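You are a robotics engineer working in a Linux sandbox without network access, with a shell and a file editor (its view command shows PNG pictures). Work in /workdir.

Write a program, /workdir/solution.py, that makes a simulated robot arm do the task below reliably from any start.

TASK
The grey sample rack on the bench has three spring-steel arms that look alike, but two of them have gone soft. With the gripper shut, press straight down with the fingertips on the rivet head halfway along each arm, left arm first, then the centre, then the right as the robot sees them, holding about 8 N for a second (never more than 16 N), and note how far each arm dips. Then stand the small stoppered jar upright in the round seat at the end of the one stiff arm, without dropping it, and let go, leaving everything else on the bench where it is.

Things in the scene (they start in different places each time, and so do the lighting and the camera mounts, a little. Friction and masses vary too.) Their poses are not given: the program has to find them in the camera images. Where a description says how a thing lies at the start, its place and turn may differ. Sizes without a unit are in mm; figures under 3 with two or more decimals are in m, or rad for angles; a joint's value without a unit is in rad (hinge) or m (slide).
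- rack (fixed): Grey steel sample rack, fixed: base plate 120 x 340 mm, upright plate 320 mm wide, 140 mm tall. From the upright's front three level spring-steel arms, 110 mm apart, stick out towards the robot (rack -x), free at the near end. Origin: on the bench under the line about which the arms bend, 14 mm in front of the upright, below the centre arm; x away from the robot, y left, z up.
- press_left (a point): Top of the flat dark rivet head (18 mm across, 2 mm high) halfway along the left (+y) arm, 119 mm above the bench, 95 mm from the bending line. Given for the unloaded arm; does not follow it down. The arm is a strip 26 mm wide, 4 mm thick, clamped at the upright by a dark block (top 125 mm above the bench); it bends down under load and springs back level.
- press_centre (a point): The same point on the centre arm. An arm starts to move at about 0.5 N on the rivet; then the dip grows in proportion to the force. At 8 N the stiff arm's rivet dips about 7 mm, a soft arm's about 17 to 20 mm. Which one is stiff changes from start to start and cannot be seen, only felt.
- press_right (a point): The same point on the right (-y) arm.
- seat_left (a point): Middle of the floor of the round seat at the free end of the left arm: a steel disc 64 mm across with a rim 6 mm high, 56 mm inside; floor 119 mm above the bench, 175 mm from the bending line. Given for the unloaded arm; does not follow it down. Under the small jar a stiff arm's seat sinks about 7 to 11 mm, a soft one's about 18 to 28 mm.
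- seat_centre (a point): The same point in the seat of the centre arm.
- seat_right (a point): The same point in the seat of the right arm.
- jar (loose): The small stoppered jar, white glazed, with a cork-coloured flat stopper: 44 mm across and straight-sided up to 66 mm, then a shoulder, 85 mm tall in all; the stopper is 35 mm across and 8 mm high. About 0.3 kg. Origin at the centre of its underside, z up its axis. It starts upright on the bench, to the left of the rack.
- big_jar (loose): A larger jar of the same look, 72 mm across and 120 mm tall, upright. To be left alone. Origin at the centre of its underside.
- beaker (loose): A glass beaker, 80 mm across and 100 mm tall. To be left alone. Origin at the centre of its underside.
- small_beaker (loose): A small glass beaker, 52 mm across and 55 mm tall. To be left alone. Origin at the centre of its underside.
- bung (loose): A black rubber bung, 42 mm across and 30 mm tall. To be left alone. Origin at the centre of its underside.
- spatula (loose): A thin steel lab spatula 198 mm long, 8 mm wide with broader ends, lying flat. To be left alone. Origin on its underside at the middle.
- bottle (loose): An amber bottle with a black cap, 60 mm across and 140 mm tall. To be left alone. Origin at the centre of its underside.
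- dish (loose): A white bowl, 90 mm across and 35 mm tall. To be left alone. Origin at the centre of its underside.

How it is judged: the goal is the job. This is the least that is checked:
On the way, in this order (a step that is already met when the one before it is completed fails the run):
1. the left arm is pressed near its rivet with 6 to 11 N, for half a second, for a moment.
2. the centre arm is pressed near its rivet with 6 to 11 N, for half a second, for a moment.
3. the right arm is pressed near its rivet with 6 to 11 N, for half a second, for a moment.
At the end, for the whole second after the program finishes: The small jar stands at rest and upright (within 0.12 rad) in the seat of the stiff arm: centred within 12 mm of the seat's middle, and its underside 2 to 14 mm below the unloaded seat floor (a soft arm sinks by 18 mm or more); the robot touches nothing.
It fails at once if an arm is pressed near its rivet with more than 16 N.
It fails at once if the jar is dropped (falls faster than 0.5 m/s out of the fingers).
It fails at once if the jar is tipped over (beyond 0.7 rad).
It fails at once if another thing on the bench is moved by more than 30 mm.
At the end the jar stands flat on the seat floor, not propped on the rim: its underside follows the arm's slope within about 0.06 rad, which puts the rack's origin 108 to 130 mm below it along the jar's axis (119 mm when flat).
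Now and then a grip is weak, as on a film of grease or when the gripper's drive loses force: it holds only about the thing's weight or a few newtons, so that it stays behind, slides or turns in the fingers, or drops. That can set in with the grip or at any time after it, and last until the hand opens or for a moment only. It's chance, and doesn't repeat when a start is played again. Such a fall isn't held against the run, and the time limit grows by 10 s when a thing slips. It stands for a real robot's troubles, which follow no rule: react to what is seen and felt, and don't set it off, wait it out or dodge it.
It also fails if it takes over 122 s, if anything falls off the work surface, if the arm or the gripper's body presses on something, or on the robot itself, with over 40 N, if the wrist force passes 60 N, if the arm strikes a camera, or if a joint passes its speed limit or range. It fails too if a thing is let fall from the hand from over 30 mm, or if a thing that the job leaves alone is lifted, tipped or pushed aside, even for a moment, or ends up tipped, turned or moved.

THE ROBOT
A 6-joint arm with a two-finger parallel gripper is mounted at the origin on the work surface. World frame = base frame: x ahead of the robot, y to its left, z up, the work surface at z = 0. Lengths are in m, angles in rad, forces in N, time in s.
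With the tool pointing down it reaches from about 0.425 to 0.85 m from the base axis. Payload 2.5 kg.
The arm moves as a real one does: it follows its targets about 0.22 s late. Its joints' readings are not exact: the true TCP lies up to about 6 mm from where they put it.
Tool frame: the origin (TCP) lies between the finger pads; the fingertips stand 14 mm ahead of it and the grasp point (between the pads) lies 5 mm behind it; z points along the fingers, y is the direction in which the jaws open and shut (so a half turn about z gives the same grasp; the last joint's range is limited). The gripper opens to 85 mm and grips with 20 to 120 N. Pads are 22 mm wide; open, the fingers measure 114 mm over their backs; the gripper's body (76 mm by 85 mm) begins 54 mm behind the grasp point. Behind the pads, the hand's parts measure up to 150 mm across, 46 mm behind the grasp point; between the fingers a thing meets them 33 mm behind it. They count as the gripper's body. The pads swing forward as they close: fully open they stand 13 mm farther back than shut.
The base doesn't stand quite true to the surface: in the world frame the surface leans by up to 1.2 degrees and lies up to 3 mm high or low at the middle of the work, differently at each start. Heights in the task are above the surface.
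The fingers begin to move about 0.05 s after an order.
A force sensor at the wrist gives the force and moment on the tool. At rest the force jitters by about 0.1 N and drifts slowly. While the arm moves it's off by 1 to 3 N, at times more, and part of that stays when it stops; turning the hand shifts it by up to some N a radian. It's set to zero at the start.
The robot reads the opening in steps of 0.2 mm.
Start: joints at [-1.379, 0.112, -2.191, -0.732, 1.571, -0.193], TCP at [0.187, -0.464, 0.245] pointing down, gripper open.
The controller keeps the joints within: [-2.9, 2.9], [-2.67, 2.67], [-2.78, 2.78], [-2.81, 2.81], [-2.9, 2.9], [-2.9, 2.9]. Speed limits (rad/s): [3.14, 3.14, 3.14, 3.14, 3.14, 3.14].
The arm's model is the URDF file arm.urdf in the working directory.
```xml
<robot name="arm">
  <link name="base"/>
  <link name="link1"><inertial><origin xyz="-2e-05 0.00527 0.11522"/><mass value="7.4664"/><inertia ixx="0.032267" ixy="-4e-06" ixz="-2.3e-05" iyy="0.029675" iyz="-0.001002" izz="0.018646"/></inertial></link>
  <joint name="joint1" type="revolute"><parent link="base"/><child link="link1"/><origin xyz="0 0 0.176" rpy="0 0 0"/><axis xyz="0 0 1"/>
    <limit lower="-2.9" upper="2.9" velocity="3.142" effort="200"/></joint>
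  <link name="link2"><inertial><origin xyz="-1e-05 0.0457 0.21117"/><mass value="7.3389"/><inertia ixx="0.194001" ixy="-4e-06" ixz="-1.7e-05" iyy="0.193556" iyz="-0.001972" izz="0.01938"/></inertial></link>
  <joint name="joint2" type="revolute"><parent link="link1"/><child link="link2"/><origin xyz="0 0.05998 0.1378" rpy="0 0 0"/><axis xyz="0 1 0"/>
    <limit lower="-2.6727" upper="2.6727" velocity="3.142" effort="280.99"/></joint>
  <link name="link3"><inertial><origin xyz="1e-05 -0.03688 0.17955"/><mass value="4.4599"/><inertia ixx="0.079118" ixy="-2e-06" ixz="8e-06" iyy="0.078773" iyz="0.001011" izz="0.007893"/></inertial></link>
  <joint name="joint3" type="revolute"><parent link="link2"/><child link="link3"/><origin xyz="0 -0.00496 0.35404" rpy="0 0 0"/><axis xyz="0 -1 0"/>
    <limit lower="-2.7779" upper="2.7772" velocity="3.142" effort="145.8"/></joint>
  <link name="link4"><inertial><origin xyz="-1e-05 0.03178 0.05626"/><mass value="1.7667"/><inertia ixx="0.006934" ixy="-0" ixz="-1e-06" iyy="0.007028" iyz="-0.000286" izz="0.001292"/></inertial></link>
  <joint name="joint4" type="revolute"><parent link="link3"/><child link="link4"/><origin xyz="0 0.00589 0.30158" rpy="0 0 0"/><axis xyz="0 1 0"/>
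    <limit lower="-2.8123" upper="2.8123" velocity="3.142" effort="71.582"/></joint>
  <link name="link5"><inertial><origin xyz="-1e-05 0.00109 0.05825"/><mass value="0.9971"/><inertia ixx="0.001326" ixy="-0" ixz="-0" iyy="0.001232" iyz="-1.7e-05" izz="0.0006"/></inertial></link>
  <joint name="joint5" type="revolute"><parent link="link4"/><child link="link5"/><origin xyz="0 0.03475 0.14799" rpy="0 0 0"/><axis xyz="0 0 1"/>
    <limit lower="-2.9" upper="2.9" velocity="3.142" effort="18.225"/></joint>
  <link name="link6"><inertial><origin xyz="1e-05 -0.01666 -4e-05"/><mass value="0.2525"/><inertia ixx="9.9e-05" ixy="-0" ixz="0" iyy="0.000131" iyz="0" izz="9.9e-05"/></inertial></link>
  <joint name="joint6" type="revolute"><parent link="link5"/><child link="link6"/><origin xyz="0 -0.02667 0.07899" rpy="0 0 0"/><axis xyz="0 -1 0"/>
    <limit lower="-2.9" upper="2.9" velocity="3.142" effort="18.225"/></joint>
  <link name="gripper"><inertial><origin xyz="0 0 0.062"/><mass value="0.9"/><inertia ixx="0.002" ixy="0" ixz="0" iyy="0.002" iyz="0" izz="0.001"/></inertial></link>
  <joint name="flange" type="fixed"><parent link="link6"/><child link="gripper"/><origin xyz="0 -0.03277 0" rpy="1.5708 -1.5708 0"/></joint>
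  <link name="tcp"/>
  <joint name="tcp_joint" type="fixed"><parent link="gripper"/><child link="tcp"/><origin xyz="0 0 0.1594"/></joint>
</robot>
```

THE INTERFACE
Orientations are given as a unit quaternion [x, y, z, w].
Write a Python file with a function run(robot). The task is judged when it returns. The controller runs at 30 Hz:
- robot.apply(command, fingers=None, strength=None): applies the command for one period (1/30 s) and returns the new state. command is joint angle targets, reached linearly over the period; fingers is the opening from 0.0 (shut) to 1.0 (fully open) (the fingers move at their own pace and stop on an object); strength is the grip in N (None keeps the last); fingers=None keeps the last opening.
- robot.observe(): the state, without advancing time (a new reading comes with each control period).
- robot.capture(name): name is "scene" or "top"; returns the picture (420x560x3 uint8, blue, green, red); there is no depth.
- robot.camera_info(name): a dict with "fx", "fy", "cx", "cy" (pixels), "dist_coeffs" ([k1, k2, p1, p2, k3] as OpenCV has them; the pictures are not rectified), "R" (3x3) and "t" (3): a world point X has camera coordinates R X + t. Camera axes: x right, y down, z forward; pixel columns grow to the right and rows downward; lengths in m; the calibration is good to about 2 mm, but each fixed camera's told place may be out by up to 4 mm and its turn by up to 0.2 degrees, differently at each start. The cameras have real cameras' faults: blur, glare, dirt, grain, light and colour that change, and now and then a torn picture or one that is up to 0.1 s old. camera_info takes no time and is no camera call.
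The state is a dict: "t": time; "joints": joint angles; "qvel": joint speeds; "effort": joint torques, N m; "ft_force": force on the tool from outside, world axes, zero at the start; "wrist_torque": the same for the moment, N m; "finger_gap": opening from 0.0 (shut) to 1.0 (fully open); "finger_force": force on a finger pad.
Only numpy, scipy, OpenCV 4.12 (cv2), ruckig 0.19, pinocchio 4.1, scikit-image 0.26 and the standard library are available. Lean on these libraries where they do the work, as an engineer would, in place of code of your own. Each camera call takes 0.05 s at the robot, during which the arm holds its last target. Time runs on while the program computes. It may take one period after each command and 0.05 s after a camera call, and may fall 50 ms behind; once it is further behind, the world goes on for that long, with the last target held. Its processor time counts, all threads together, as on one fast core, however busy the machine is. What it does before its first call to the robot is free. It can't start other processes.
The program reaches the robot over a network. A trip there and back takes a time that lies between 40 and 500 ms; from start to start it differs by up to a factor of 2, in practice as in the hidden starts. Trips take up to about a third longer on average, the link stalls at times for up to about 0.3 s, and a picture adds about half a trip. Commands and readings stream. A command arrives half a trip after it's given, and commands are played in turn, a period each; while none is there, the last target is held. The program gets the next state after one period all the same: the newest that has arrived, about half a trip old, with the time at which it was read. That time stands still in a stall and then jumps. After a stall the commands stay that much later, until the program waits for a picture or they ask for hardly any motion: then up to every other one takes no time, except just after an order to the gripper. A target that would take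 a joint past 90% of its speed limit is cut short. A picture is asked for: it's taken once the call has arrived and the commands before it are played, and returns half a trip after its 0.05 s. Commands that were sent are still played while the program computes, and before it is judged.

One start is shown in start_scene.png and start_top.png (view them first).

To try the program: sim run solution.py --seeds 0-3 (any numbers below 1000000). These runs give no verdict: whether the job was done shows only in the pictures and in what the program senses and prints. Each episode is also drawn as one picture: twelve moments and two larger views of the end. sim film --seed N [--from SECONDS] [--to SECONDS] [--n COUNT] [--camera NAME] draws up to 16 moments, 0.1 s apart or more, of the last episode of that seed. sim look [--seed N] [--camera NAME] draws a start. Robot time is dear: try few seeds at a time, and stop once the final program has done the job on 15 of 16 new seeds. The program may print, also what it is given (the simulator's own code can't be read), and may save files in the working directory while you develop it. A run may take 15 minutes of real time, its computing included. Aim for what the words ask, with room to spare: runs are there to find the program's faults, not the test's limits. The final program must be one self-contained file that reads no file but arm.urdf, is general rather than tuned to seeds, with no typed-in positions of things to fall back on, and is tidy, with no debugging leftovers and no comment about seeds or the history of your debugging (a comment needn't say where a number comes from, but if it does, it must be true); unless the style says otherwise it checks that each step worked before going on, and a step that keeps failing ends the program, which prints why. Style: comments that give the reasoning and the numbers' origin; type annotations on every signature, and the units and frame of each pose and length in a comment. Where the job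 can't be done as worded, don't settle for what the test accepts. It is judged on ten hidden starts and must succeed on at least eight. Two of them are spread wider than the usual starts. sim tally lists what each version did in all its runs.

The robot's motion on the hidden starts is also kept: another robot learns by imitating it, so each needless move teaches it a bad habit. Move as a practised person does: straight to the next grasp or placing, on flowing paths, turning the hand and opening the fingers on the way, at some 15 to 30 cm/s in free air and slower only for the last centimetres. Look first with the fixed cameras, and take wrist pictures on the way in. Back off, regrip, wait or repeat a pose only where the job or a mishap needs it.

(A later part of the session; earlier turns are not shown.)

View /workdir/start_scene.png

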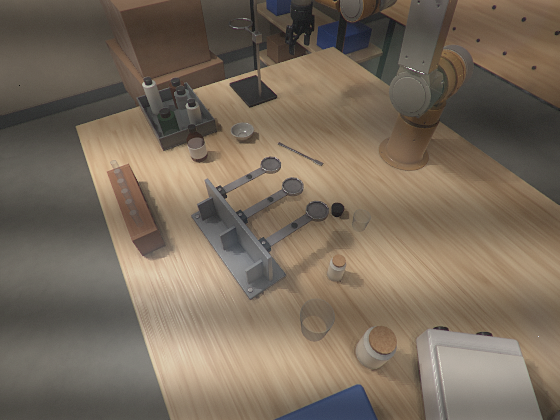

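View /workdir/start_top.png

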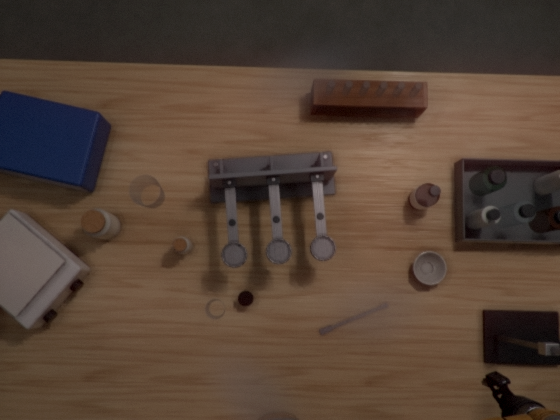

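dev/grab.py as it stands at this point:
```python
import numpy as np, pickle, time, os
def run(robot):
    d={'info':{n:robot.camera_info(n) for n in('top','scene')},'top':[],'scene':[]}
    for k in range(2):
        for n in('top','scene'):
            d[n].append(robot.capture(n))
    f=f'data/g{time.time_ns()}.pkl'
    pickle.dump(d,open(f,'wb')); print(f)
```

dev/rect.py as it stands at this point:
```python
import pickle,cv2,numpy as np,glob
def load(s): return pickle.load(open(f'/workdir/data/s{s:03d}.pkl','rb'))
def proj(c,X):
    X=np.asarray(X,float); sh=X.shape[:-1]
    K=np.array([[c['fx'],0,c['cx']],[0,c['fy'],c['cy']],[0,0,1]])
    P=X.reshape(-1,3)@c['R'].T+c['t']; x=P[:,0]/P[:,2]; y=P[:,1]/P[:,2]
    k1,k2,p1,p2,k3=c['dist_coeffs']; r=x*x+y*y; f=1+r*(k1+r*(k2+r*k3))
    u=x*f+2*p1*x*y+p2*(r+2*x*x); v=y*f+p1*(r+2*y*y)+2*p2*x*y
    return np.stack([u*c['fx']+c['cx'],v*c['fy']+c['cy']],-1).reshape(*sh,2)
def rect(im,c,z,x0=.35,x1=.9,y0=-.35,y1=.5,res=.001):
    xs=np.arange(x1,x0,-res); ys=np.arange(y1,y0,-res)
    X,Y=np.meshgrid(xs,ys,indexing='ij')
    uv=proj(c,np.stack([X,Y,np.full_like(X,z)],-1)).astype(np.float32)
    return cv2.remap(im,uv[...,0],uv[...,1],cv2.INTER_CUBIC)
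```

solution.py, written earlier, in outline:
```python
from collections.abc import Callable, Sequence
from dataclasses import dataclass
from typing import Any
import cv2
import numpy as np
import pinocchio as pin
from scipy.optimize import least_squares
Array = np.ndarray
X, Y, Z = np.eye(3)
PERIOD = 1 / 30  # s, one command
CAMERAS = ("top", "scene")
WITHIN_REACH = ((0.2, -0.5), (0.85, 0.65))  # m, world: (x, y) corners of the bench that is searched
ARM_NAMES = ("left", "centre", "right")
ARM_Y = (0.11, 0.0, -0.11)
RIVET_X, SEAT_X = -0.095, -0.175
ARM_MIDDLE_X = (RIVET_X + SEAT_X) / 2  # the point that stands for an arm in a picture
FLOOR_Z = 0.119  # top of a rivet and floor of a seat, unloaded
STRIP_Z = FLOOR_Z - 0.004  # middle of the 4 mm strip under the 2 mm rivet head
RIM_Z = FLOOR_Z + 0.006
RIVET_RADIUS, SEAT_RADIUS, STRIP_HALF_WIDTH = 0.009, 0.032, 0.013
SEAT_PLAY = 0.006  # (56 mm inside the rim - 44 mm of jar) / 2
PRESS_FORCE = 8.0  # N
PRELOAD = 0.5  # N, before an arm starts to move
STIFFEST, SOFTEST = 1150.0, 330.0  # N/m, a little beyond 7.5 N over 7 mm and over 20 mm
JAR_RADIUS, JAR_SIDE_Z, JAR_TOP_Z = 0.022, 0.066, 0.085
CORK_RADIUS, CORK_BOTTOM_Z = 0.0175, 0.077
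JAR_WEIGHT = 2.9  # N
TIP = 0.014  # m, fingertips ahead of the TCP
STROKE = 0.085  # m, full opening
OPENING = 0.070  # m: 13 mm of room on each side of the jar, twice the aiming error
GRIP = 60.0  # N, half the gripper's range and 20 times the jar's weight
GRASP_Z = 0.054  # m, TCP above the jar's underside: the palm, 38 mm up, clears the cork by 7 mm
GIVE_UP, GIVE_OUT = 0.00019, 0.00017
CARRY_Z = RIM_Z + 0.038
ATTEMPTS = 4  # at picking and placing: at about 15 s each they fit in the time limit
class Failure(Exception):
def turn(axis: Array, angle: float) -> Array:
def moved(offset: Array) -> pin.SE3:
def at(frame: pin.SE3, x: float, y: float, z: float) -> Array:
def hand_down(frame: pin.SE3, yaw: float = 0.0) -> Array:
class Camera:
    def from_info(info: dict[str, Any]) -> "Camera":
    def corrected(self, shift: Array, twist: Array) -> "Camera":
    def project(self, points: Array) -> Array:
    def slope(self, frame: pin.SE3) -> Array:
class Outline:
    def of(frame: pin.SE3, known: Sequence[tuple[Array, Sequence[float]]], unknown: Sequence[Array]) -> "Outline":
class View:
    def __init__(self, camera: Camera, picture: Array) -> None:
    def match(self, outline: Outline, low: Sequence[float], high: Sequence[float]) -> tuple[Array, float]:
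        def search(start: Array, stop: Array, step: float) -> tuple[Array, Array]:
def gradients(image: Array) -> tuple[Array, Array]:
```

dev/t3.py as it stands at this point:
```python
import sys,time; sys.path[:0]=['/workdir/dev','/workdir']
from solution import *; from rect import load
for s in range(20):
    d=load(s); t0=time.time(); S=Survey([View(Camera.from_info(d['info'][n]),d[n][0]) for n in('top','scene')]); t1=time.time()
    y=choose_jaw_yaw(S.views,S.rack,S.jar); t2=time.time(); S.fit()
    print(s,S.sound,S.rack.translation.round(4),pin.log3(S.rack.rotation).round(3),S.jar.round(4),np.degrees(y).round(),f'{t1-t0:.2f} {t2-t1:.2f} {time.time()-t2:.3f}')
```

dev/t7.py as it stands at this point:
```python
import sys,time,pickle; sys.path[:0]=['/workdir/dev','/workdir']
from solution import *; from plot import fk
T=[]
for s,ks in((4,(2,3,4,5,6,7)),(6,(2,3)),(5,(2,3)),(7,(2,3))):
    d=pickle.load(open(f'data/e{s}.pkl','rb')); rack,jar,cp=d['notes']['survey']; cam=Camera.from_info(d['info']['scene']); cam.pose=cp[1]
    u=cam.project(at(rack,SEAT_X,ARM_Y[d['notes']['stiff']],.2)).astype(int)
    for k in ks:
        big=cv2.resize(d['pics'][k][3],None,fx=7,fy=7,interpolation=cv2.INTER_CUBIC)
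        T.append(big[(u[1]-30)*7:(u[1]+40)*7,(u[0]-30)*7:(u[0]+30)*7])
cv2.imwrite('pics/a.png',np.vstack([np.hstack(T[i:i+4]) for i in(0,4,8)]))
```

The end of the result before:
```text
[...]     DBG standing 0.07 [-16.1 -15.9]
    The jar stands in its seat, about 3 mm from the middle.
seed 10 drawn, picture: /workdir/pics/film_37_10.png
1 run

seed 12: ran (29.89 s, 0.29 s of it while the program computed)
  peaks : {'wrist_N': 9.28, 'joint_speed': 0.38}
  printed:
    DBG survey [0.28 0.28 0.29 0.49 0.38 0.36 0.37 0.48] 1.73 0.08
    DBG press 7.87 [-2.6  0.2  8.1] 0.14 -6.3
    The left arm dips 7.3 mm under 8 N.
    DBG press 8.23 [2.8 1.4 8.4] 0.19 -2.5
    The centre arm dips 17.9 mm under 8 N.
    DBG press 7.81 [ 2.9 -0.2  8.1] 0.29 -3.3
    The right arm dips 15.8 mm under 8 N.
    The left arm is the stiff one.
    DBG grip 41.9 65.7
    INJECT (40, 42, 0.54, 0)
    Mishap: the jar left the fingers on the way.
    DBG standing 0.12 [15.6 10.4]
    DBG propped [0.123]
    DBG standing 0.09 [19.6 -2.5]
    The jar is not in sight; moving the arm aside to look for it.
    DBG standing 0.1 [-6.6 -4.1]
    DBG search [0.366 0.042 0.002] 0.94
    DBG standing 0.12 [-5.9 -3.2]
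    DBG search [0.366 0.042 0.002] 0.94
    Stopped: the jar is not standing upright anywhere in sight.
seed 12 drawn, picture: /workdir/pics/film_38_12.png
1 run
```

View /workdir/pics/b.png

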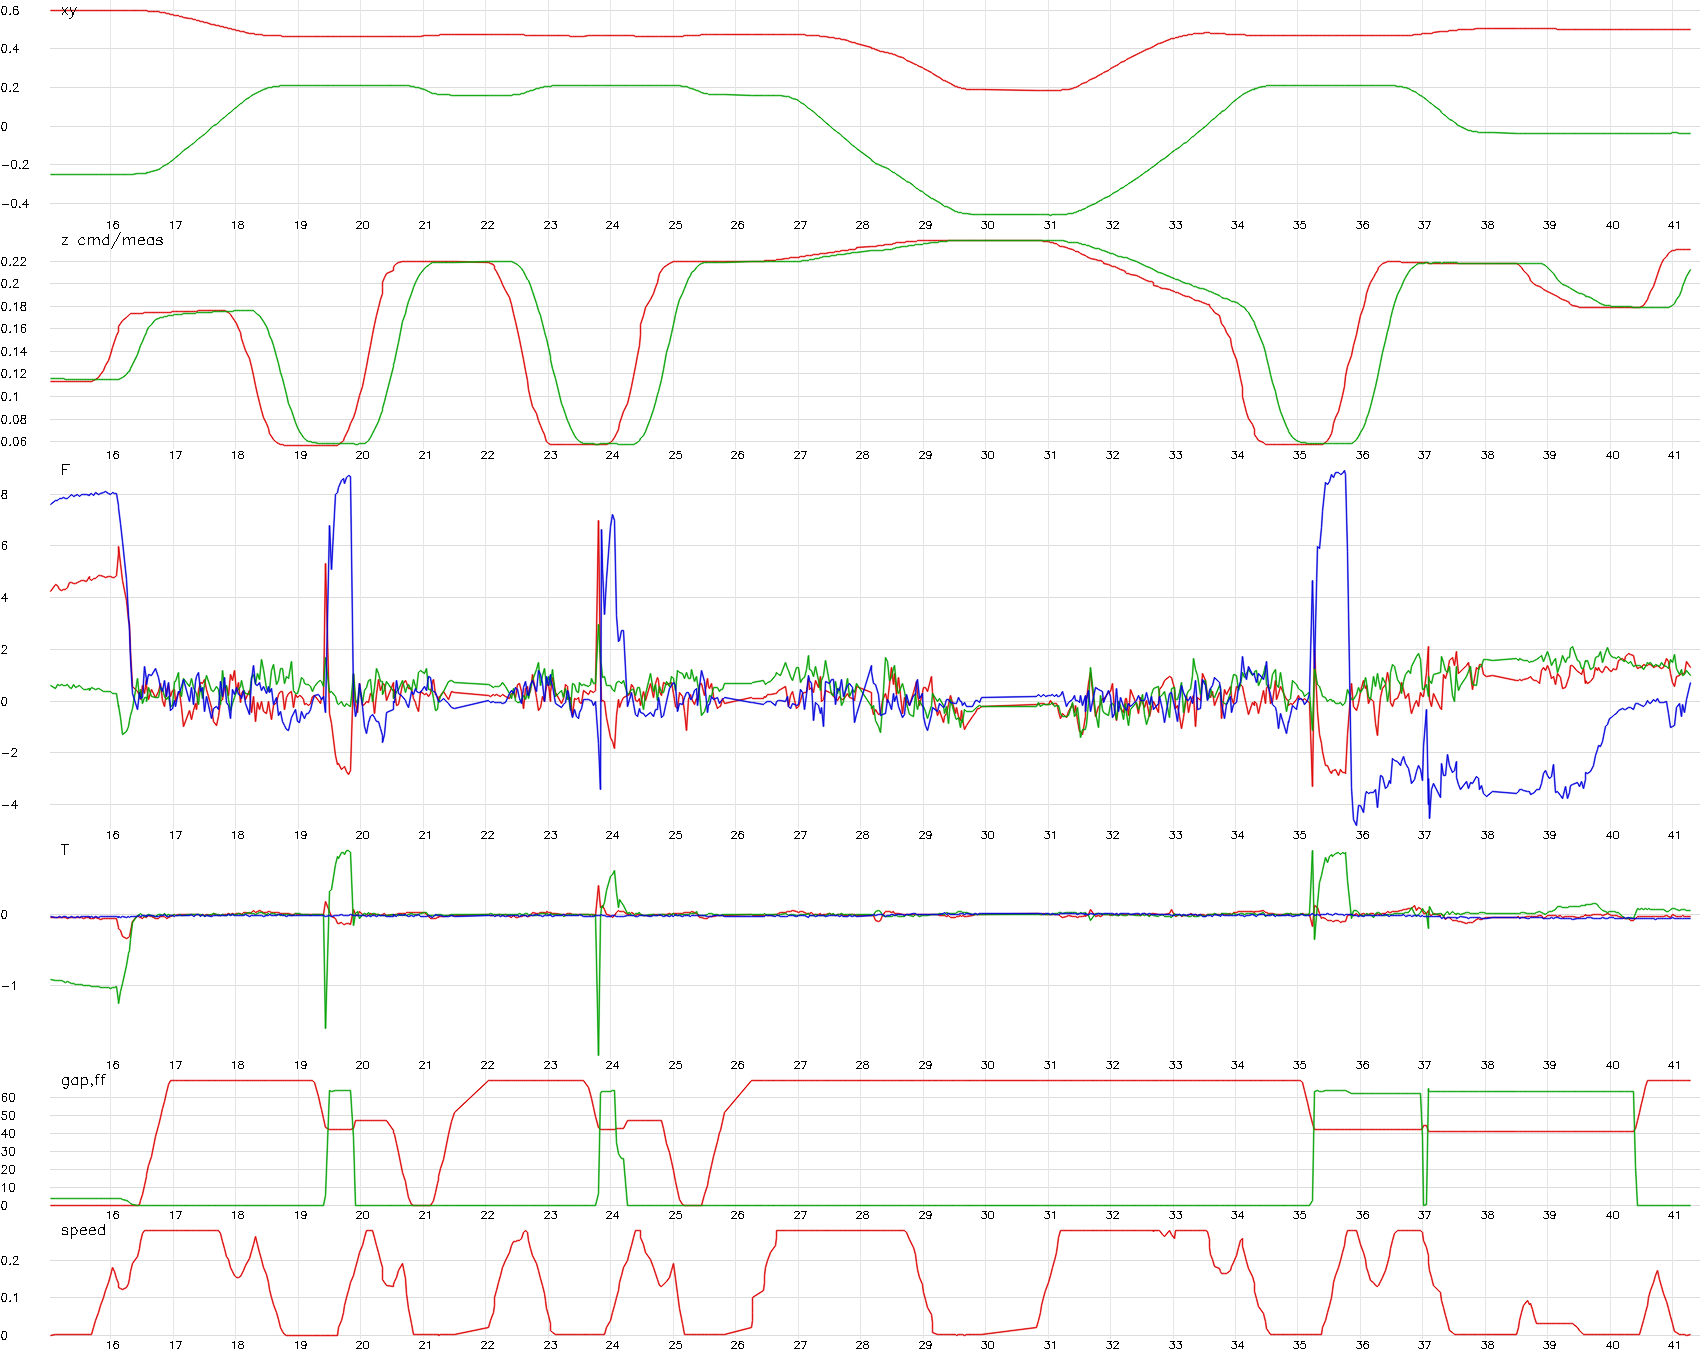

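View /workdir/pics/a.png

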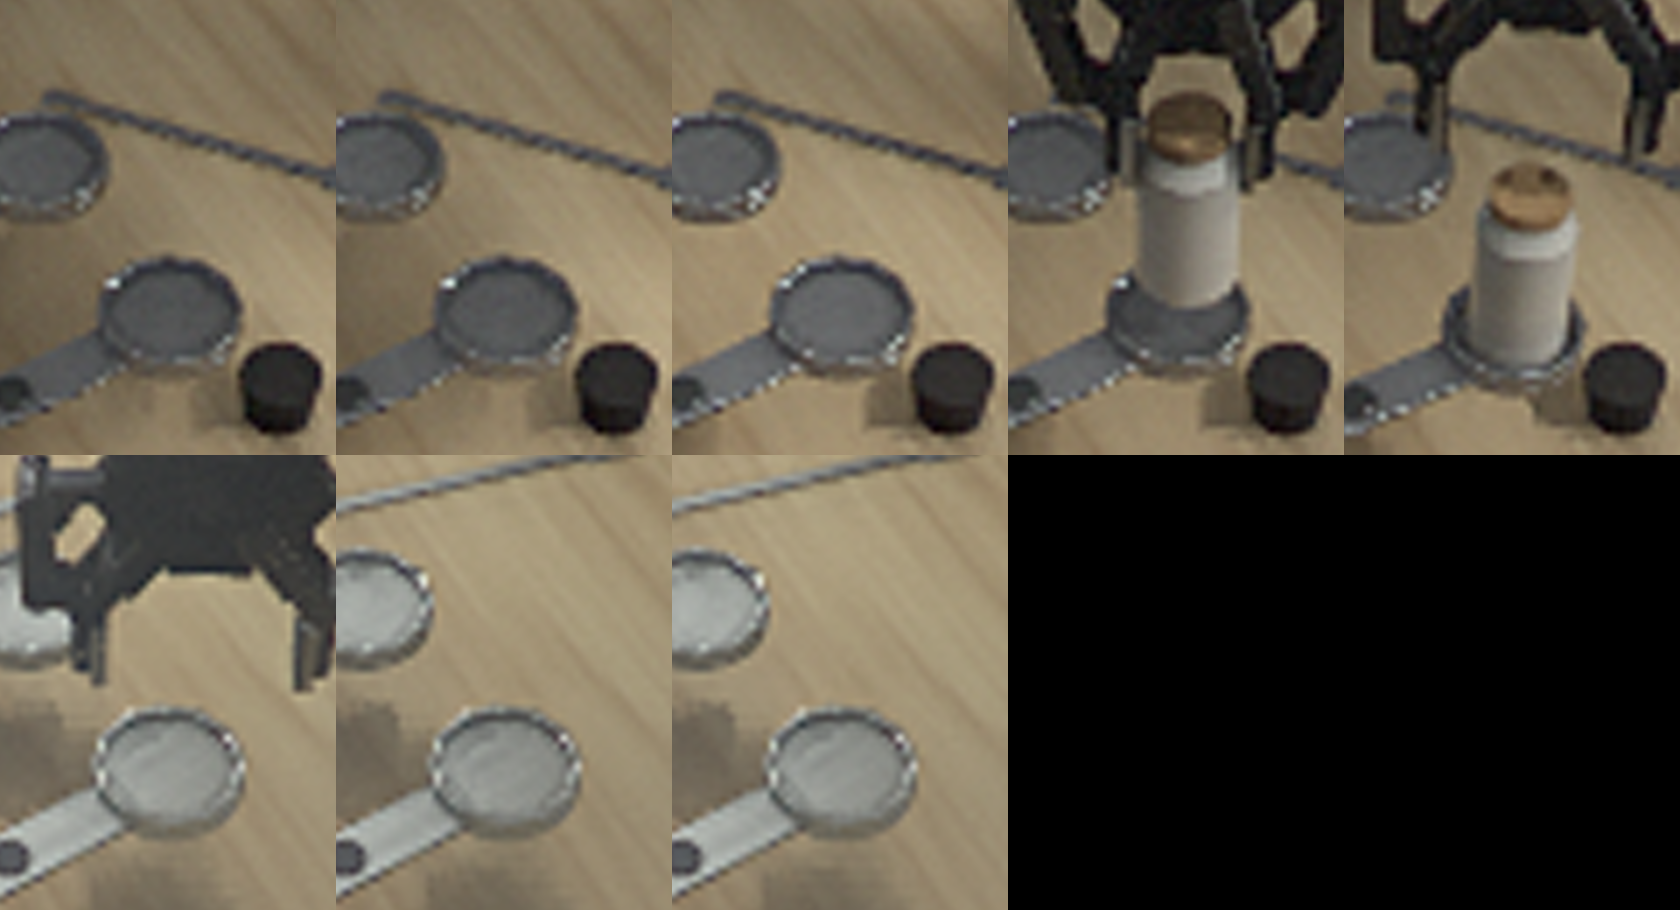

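```bash
cd /workdir; sed -i 's/range(2)/range(1)/' dev/grab.py; sim run dev/grab.py --seeds 20-59 > log.txt; python - <<'E'
import re,os
t=open('log.txt').read()
for s,f in re.findall(r'seed (\d+):.*?(data/g\d+\.pkl)',t,re.S): os.rename(f,f'data/s{int(s):03d}.pkl')
E
cat > dev/t3.py <<'E'
import sys,time; sys.path[:0]=['/workdir/dev','/workdir']
from solution import *; from rect import load
np.set_printoptions(suppress=True,linewidth=200)
T=[]
for s in range(*map(int,sys.argv[1:3])):
    d=load(s); S=Survey([View(Camera.from_info(d['info'][n]),d[n][0]) for n in('top','scene')])
    y=choose_jaw_yaw(S.views,S.rack,S.jar)
    print('    ',s,S.sound,S.rack.translation.round(3),pin.log3(S.rack.rotation).round(3)[2],S.jar.round(3),np.degrees(y).round())
    im=d['top'][0].copy(); fr=pin.SE3(S.rack.rotation@turn(Z,y),S.jar)
    for r,z in((.053,.055),(.075,.1)): cv2.polylines(im,[S.cameras[0].project(np.array([at(fr,a*r,b*.018,z) for a,b in((1,1),(1,-1),(-1,-1),(-1,1))])).round().astype(np.int32)],True,(0,255,0))
    u=S.cameras[0].project(S.jar); T.append(cv2.getRectSubPix(im,(200,200),(float(u[0]),float(u[1]))))
T+=[T[0]*0]*(-len(T)%8)
cv2.imwrite('pics/a.png',np.vstack([np.hstack(T[i:i+8]) for i in range(0,len(T),8)]))
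E
python dev/t3.py 12 60 | paste - -
```

View /workdir/pics/a.png

View /workdir/pics/film_38_12.png

```text
DBG survey [0.28 0.28 0.29 0.49 0.38 0.36 0.37 0.48] 1.73 0.08	     12 True [ 0.708 -0.041  0.001] 0.104 [ 0.588  0.356 -0.004] -30.0
DBG survey [0.28 0.3  0.28 0.48 0.36 0.38 0.35 0.5 ] 1.44 0.3	     13 True [ 0.677 -0.042  0.   ] -0.059 [0.545 0.276 0.001] 0.0
DBG survey [0.28 0.28 0.28 0.47 0.28 0.27 0.32 0.45] 1.7 0.2	     14 True [ 0.676 -0.02   0.   ] 0.087 [ 0.436  0.217 -0.002] 0.0
DBG survey [0.3  0.31 0.29 0.46 0.35 0.28 0.29 0.44] 1.7 0.51	     15 True [ 0.63  -0.144 -0.003] -0.02 [0.415 0.418 0.003] 0.0
DBG survey [0.25 0.27 0.26 0.42 0.35 0.34 0.3  0.31] 1.16 0.21	     16 True [ 0.601 -0.09   0.   ] -0.037 [ 0.49   0.196 -0.002] 0.0
DBG survey [0.26 0.25 0.25 0.53 0.35 0.34 0.3  0.48] 1.73 0.22	     17 True [ 0.674 -0.121 -0.002] 0.011 [0.37  0.247 0.002] 20.0
DBG survey [0.28 0.28 0.26 0.52 0.37 0.36 0.38 0.42] 1.61 0.29	     18 True [ 0.614 -0.009 -0.001] -0.036 [ 0.458  0.271 -0.001] 0.0
DBG survey [0.27 0.28 0.27 0.48 0.32 0.33 0.35 0.46] 1.53 0.24	     19 True [ 0.676 -0.124 -0.001] -0.103 [0.516 0.208 0.001] 0.0
DBG survey [0.28 0.28 0.27 0.52 0.39 0.37 0.29 0.43] 1.8 0.19	     20 True [ 0.703 -0.151  0.004] 0.004 [ 0.311  0.347 -0.007] 0.0
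DBG survey [0.29 0.29 0.28 0.45 0.35 0.34 0.34 0.44] 1.68 0.12	     21 True [0.721 0.008 0.001] -0.1 [ 0.546  0.345 -0.   ] 0.0
DBG survey [0.28 0.25 0.25 0.5  0.34 0.34 0.3  0.4 ] 1.71 0.39	     22 True [ 0.594 -0.186  0.001] 0.035 [ 0.494  0.319 -0.001] 0.0
DBG survey [0.27 0.27 0.25 0.39 0.34 0.41 0.38 0.46] 1.61 0.26	     23 True [0.61  0.063 0.   ] -0.095 [ 0.474  0.239 -0.001] -40.0
DBG survey [0.25 0.26 0.26 0.57 0.36 0.36 0.33 0.46] 1.56 0.21	     24 True [ 0.608 -0.067 -0.001] 0.048 [0.492 0.222 0.001] -20.0
DBG survey [0.29 0.29 0.29 0.48 0.33 0.27 0.24 0.43] 1.75 0.19	     25 True [ 0.69  -0.202  0.001] -0.031 [ 0.423  0.249 -0.001] 0.0
DBG survey [0.29 0.28 0.29 0.48 0.39 0.4  0.39 0.42] 1.5 0.2	     26 True [ 0.673 -0.022 -0.001] 0.052 [ 0.499  0.329 -0.001] 0.0
DBG survey [0.29 0.28 0.29 0.45 0.37 0.33 0.34 0.46] 1.4 0.35	     27 True [ 0.655 -0.052 -0.001] -0.035 [0.447 0.41  0.001] 0.0
DBG survey [0.29 0.26 0.26 0.48 0.36 0.32 0.35 0.47] 1.17 0.49	     28 True [ 0.615 -0.007 -0.001] -0.115 [0.618 0.235 0.001] 40.0
DBG survey [0.24 0.27 0.26 0.46 0.34 0.36 0.32 0.41] 1.39 0.17	     29 True [ 0.599 -0.071  0.001] -0.057 [ 0.554  0.413 -0.009] 30.0
DBG survey [0.3  0.29 0.3  0.49 0.34 0.31 0.33 0.44] 1.62 0.43	     30 True [ 0.643 -0.066  0.   ] 0.023 [ 0.427  0.324 -0.007] 0.0
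DBG survey [0.3  0.27 0.26 0.49 0.34 0.33 0.21 0.43] 1.69 0.23	     31 True [ 0.69  -0.186  0.   ] -0.006 [0.449 0.282 0.001] 0.0
DBG survey [0.27 0.27 0.24 0.54 0.32 0.33 0.33 0.5 ] 1.47 0.22	     32 True [ 0.596 -0.087  0.001] -0.044 [0.522 0.204 0.001] 0.0
DBG survey [0.27 0.25 0.25 0.55 0.39 0.38 0.3  0.43] 1.73 0.19	     33 True [ 0.659 -0.042  0.   ] -0.061 [0.47  0.37  0.001] 0.0
DBG survey [0.27 0.27 0.28 0.47 0.31 0.3  0.33 0.47] 1.71 0.21	     34 True [ 0.682 -0.067 -0.   ] 0.043 [ 0.403  0.245 -0.001] 0.0
DBG survey [0.28 0.3  0.32 0.55 0.38 0.35 0.36 0.45] 1.58 0.16	     35 True [ 0.645 -0.095  0.   ] 0.076 [0.537 0.188 0.002] 0.0
DBG survey [0.27 0.28 0.27 0.52 0.32 0.36 0.32 0.48] 1.69 0.39	     36 True [ 0.602 -0.149  0.   ] -0.016 [ 0.398  0.183 -0.001] 0.0
DBG survey [0.27 0.27 0.26 0.43 0.39 0.36 0.37 0.47] 1.61 0.19	     37 True [ 0.717 -0.048  0.002] 0.046 [ 0.484  0.185 -0.003] 0.0
DBG survey [0.28 0.29 0.28 0.51 0.33 0.3  0.41 0.45] 1.71 0.52	     38 True [ 0.635 -0.086  0.002] 0.031 [ 0.427  0.163 -0.002] 0.0
DBG survey [0.27 0.28 0.28 0.51 0.32 0.31 0.27 0.46] 1.7 0.3	     39 True [ 0.62   0.047 -0.   ] -0.049 [ 0.502  0.243 -0.   ] 0.0
DBG survey [0.26 0.24 0.26 0.47 0.35 0.31 0.3  0.5 ] 1.64 0.21	     40 True [ 0.659 -0.145  0.001] -0.094 [ 0.535  0.336 -0.004] 20.0
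DBG survey [0.29 0.3  0.3  0.49 0.35 0.38 0.39 0.5 ] 1.65 0.18	     41 True [ 0.597  0.082 -0.001] 0.078 [ 0.467  0.237 -0.003] -30.0
DBG survey [0.26 0.27 0.26 0.5  0.38 0.38 0.4  0.45] 1.8 0.52	     42 True [ 0.704 -0.018  0.001] 0.047 [0.429 0.331 0.002] 0.0
DBG survey [0.25 0.25 0.25 0.51 0.4  0.38 0.33 0.45] 1.49 0.17	     43 True [ 0.653 -0.106  0.001] 0.084 [ 0.5    0.245 -0.001] 0.0
DBG survey [0.26 0.27 0.25 0.41 0.32 0.34 0.25 0.42] 1.09 0.3	     44 True [ 0.704 -0.116  0.001] 0.118 [ 0.59   0.376 -0.004] 20.0
DBG survey [0.27 0.28 0.28 0.45 0.3  0.31 0.27 0.43] 1.39 0.43	     45 True [0.647 0.029 0.001] 0.076 [0.561 0.306 0.   ] -20.0
DBG survey [0.28 0.27 0.26 0.49 0.37 0.37 0.38 0.42] 1.7 0.18	     46 True [ 0.672 -0.023  0.   ] 0.032 [ 0.472  0.272 -0.003] 0.0
DBG survey [0.27 0.27 0.26 0.47 0.37 0.32 0.32 0.48] 1.58 0.13	     47 True [ 0.625 -0.013  0.   ] 0.007 [ 0.61   0.311 -0.001] -20.0
DBG survey [0.25 0.26 0.27 0.47 0.29 0.28 0.29 0.41] 1.66 0.27	     48 True [ 0.642  0.003 -0.001] 0.111 [ 0.618  0.298 -0.005] -40.0
DBG survey [0.27 0.28 0.26 0.53 0.34 0.31 0.31 0.44] 1.38 0.31	     49 True [ 0.688 -0.075 -0.002] 0.036 [0.423 0.346 0.004] 0.0
DBG survey [0.29 0.28 0.28 0.47 0.35 0.35 0.32 0.47] 1.67 0.27	     50 True [0.622 0.063 0.   ] 0.109 [0.372 0.384 0.003] 0.0
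DBG survey [0.24 0.26 0.26 0.52 0.35 0.32 0.33 0.45] 1.72 0.24	     51 True [ 0.678 -0.128  0.001] -0.067 [ 0.654  0.29  -0.   ] 0.0
DBG survey [0.29 0.28 0.26 0.39 0.37 0.36 0.3  0.42] 1.71 0.12	     52 True [ 0.711 -0.093 -0.001] -0.12 [0.379 0.253 0.   ] 0.0
DBG survey [0.28 0.29 0.3  0.46 0.31 0.3  0.31 0.44] 1.6 0.16	     53 True [ 0.625 -0.119 -0.   ] 0.107 [ 0.634  0.204 -0.003] 0.0
DBG survey [0.3  0.31 0.3  0.51 0.38 0.37 0.36 0.48] 1.75 0.29	     54 True [ 0.716 -0.017 -0.   ] 0.024 [ 0.618  0.21  -0.   ] 0.0
DBG survey [0.27 0.26 0.25 0.49 0.4  0.38 0.37 0.44] 1.68 0.35	     55 True [ 0.657 -0.003 -0.   ] -0.065 [ 0.582  0.385 -0.003] 40.0
DBG survey [0.27 0.27 0.27 0.47 0.38 0.38 0.36 0.41] 1.59 0.19	     56 True [ 0.624 -0.082  0.001] 0.028 [ 0.626  0.274 -0.002] -20.0
DBG survey [0.27 0.27 0.29 0.47 0.37 0.36 0.35 0.49] 1.74 0.34	     57 True [ 0.669 -0.016  0.   ] -0.041 [0.485 0.239 0.001] 0.0
DBG survey [0.28 0.29 0.28 0.14 0.37 0.39 0.38 0.1 ] 0.39 1.59	     58 False [ 0.673  0.085 -0.005] -0.068 [ 0.718  0.356 -0.009] 0.0
DBG survey [0.29 0.28 0.27 0.42 0.41 0.4  0.36 0.42] 1.53 0.39	     59 True [0.671 0.012 0.001] 0.004 [ 0.595  0.384 -0.002] 60.0
```

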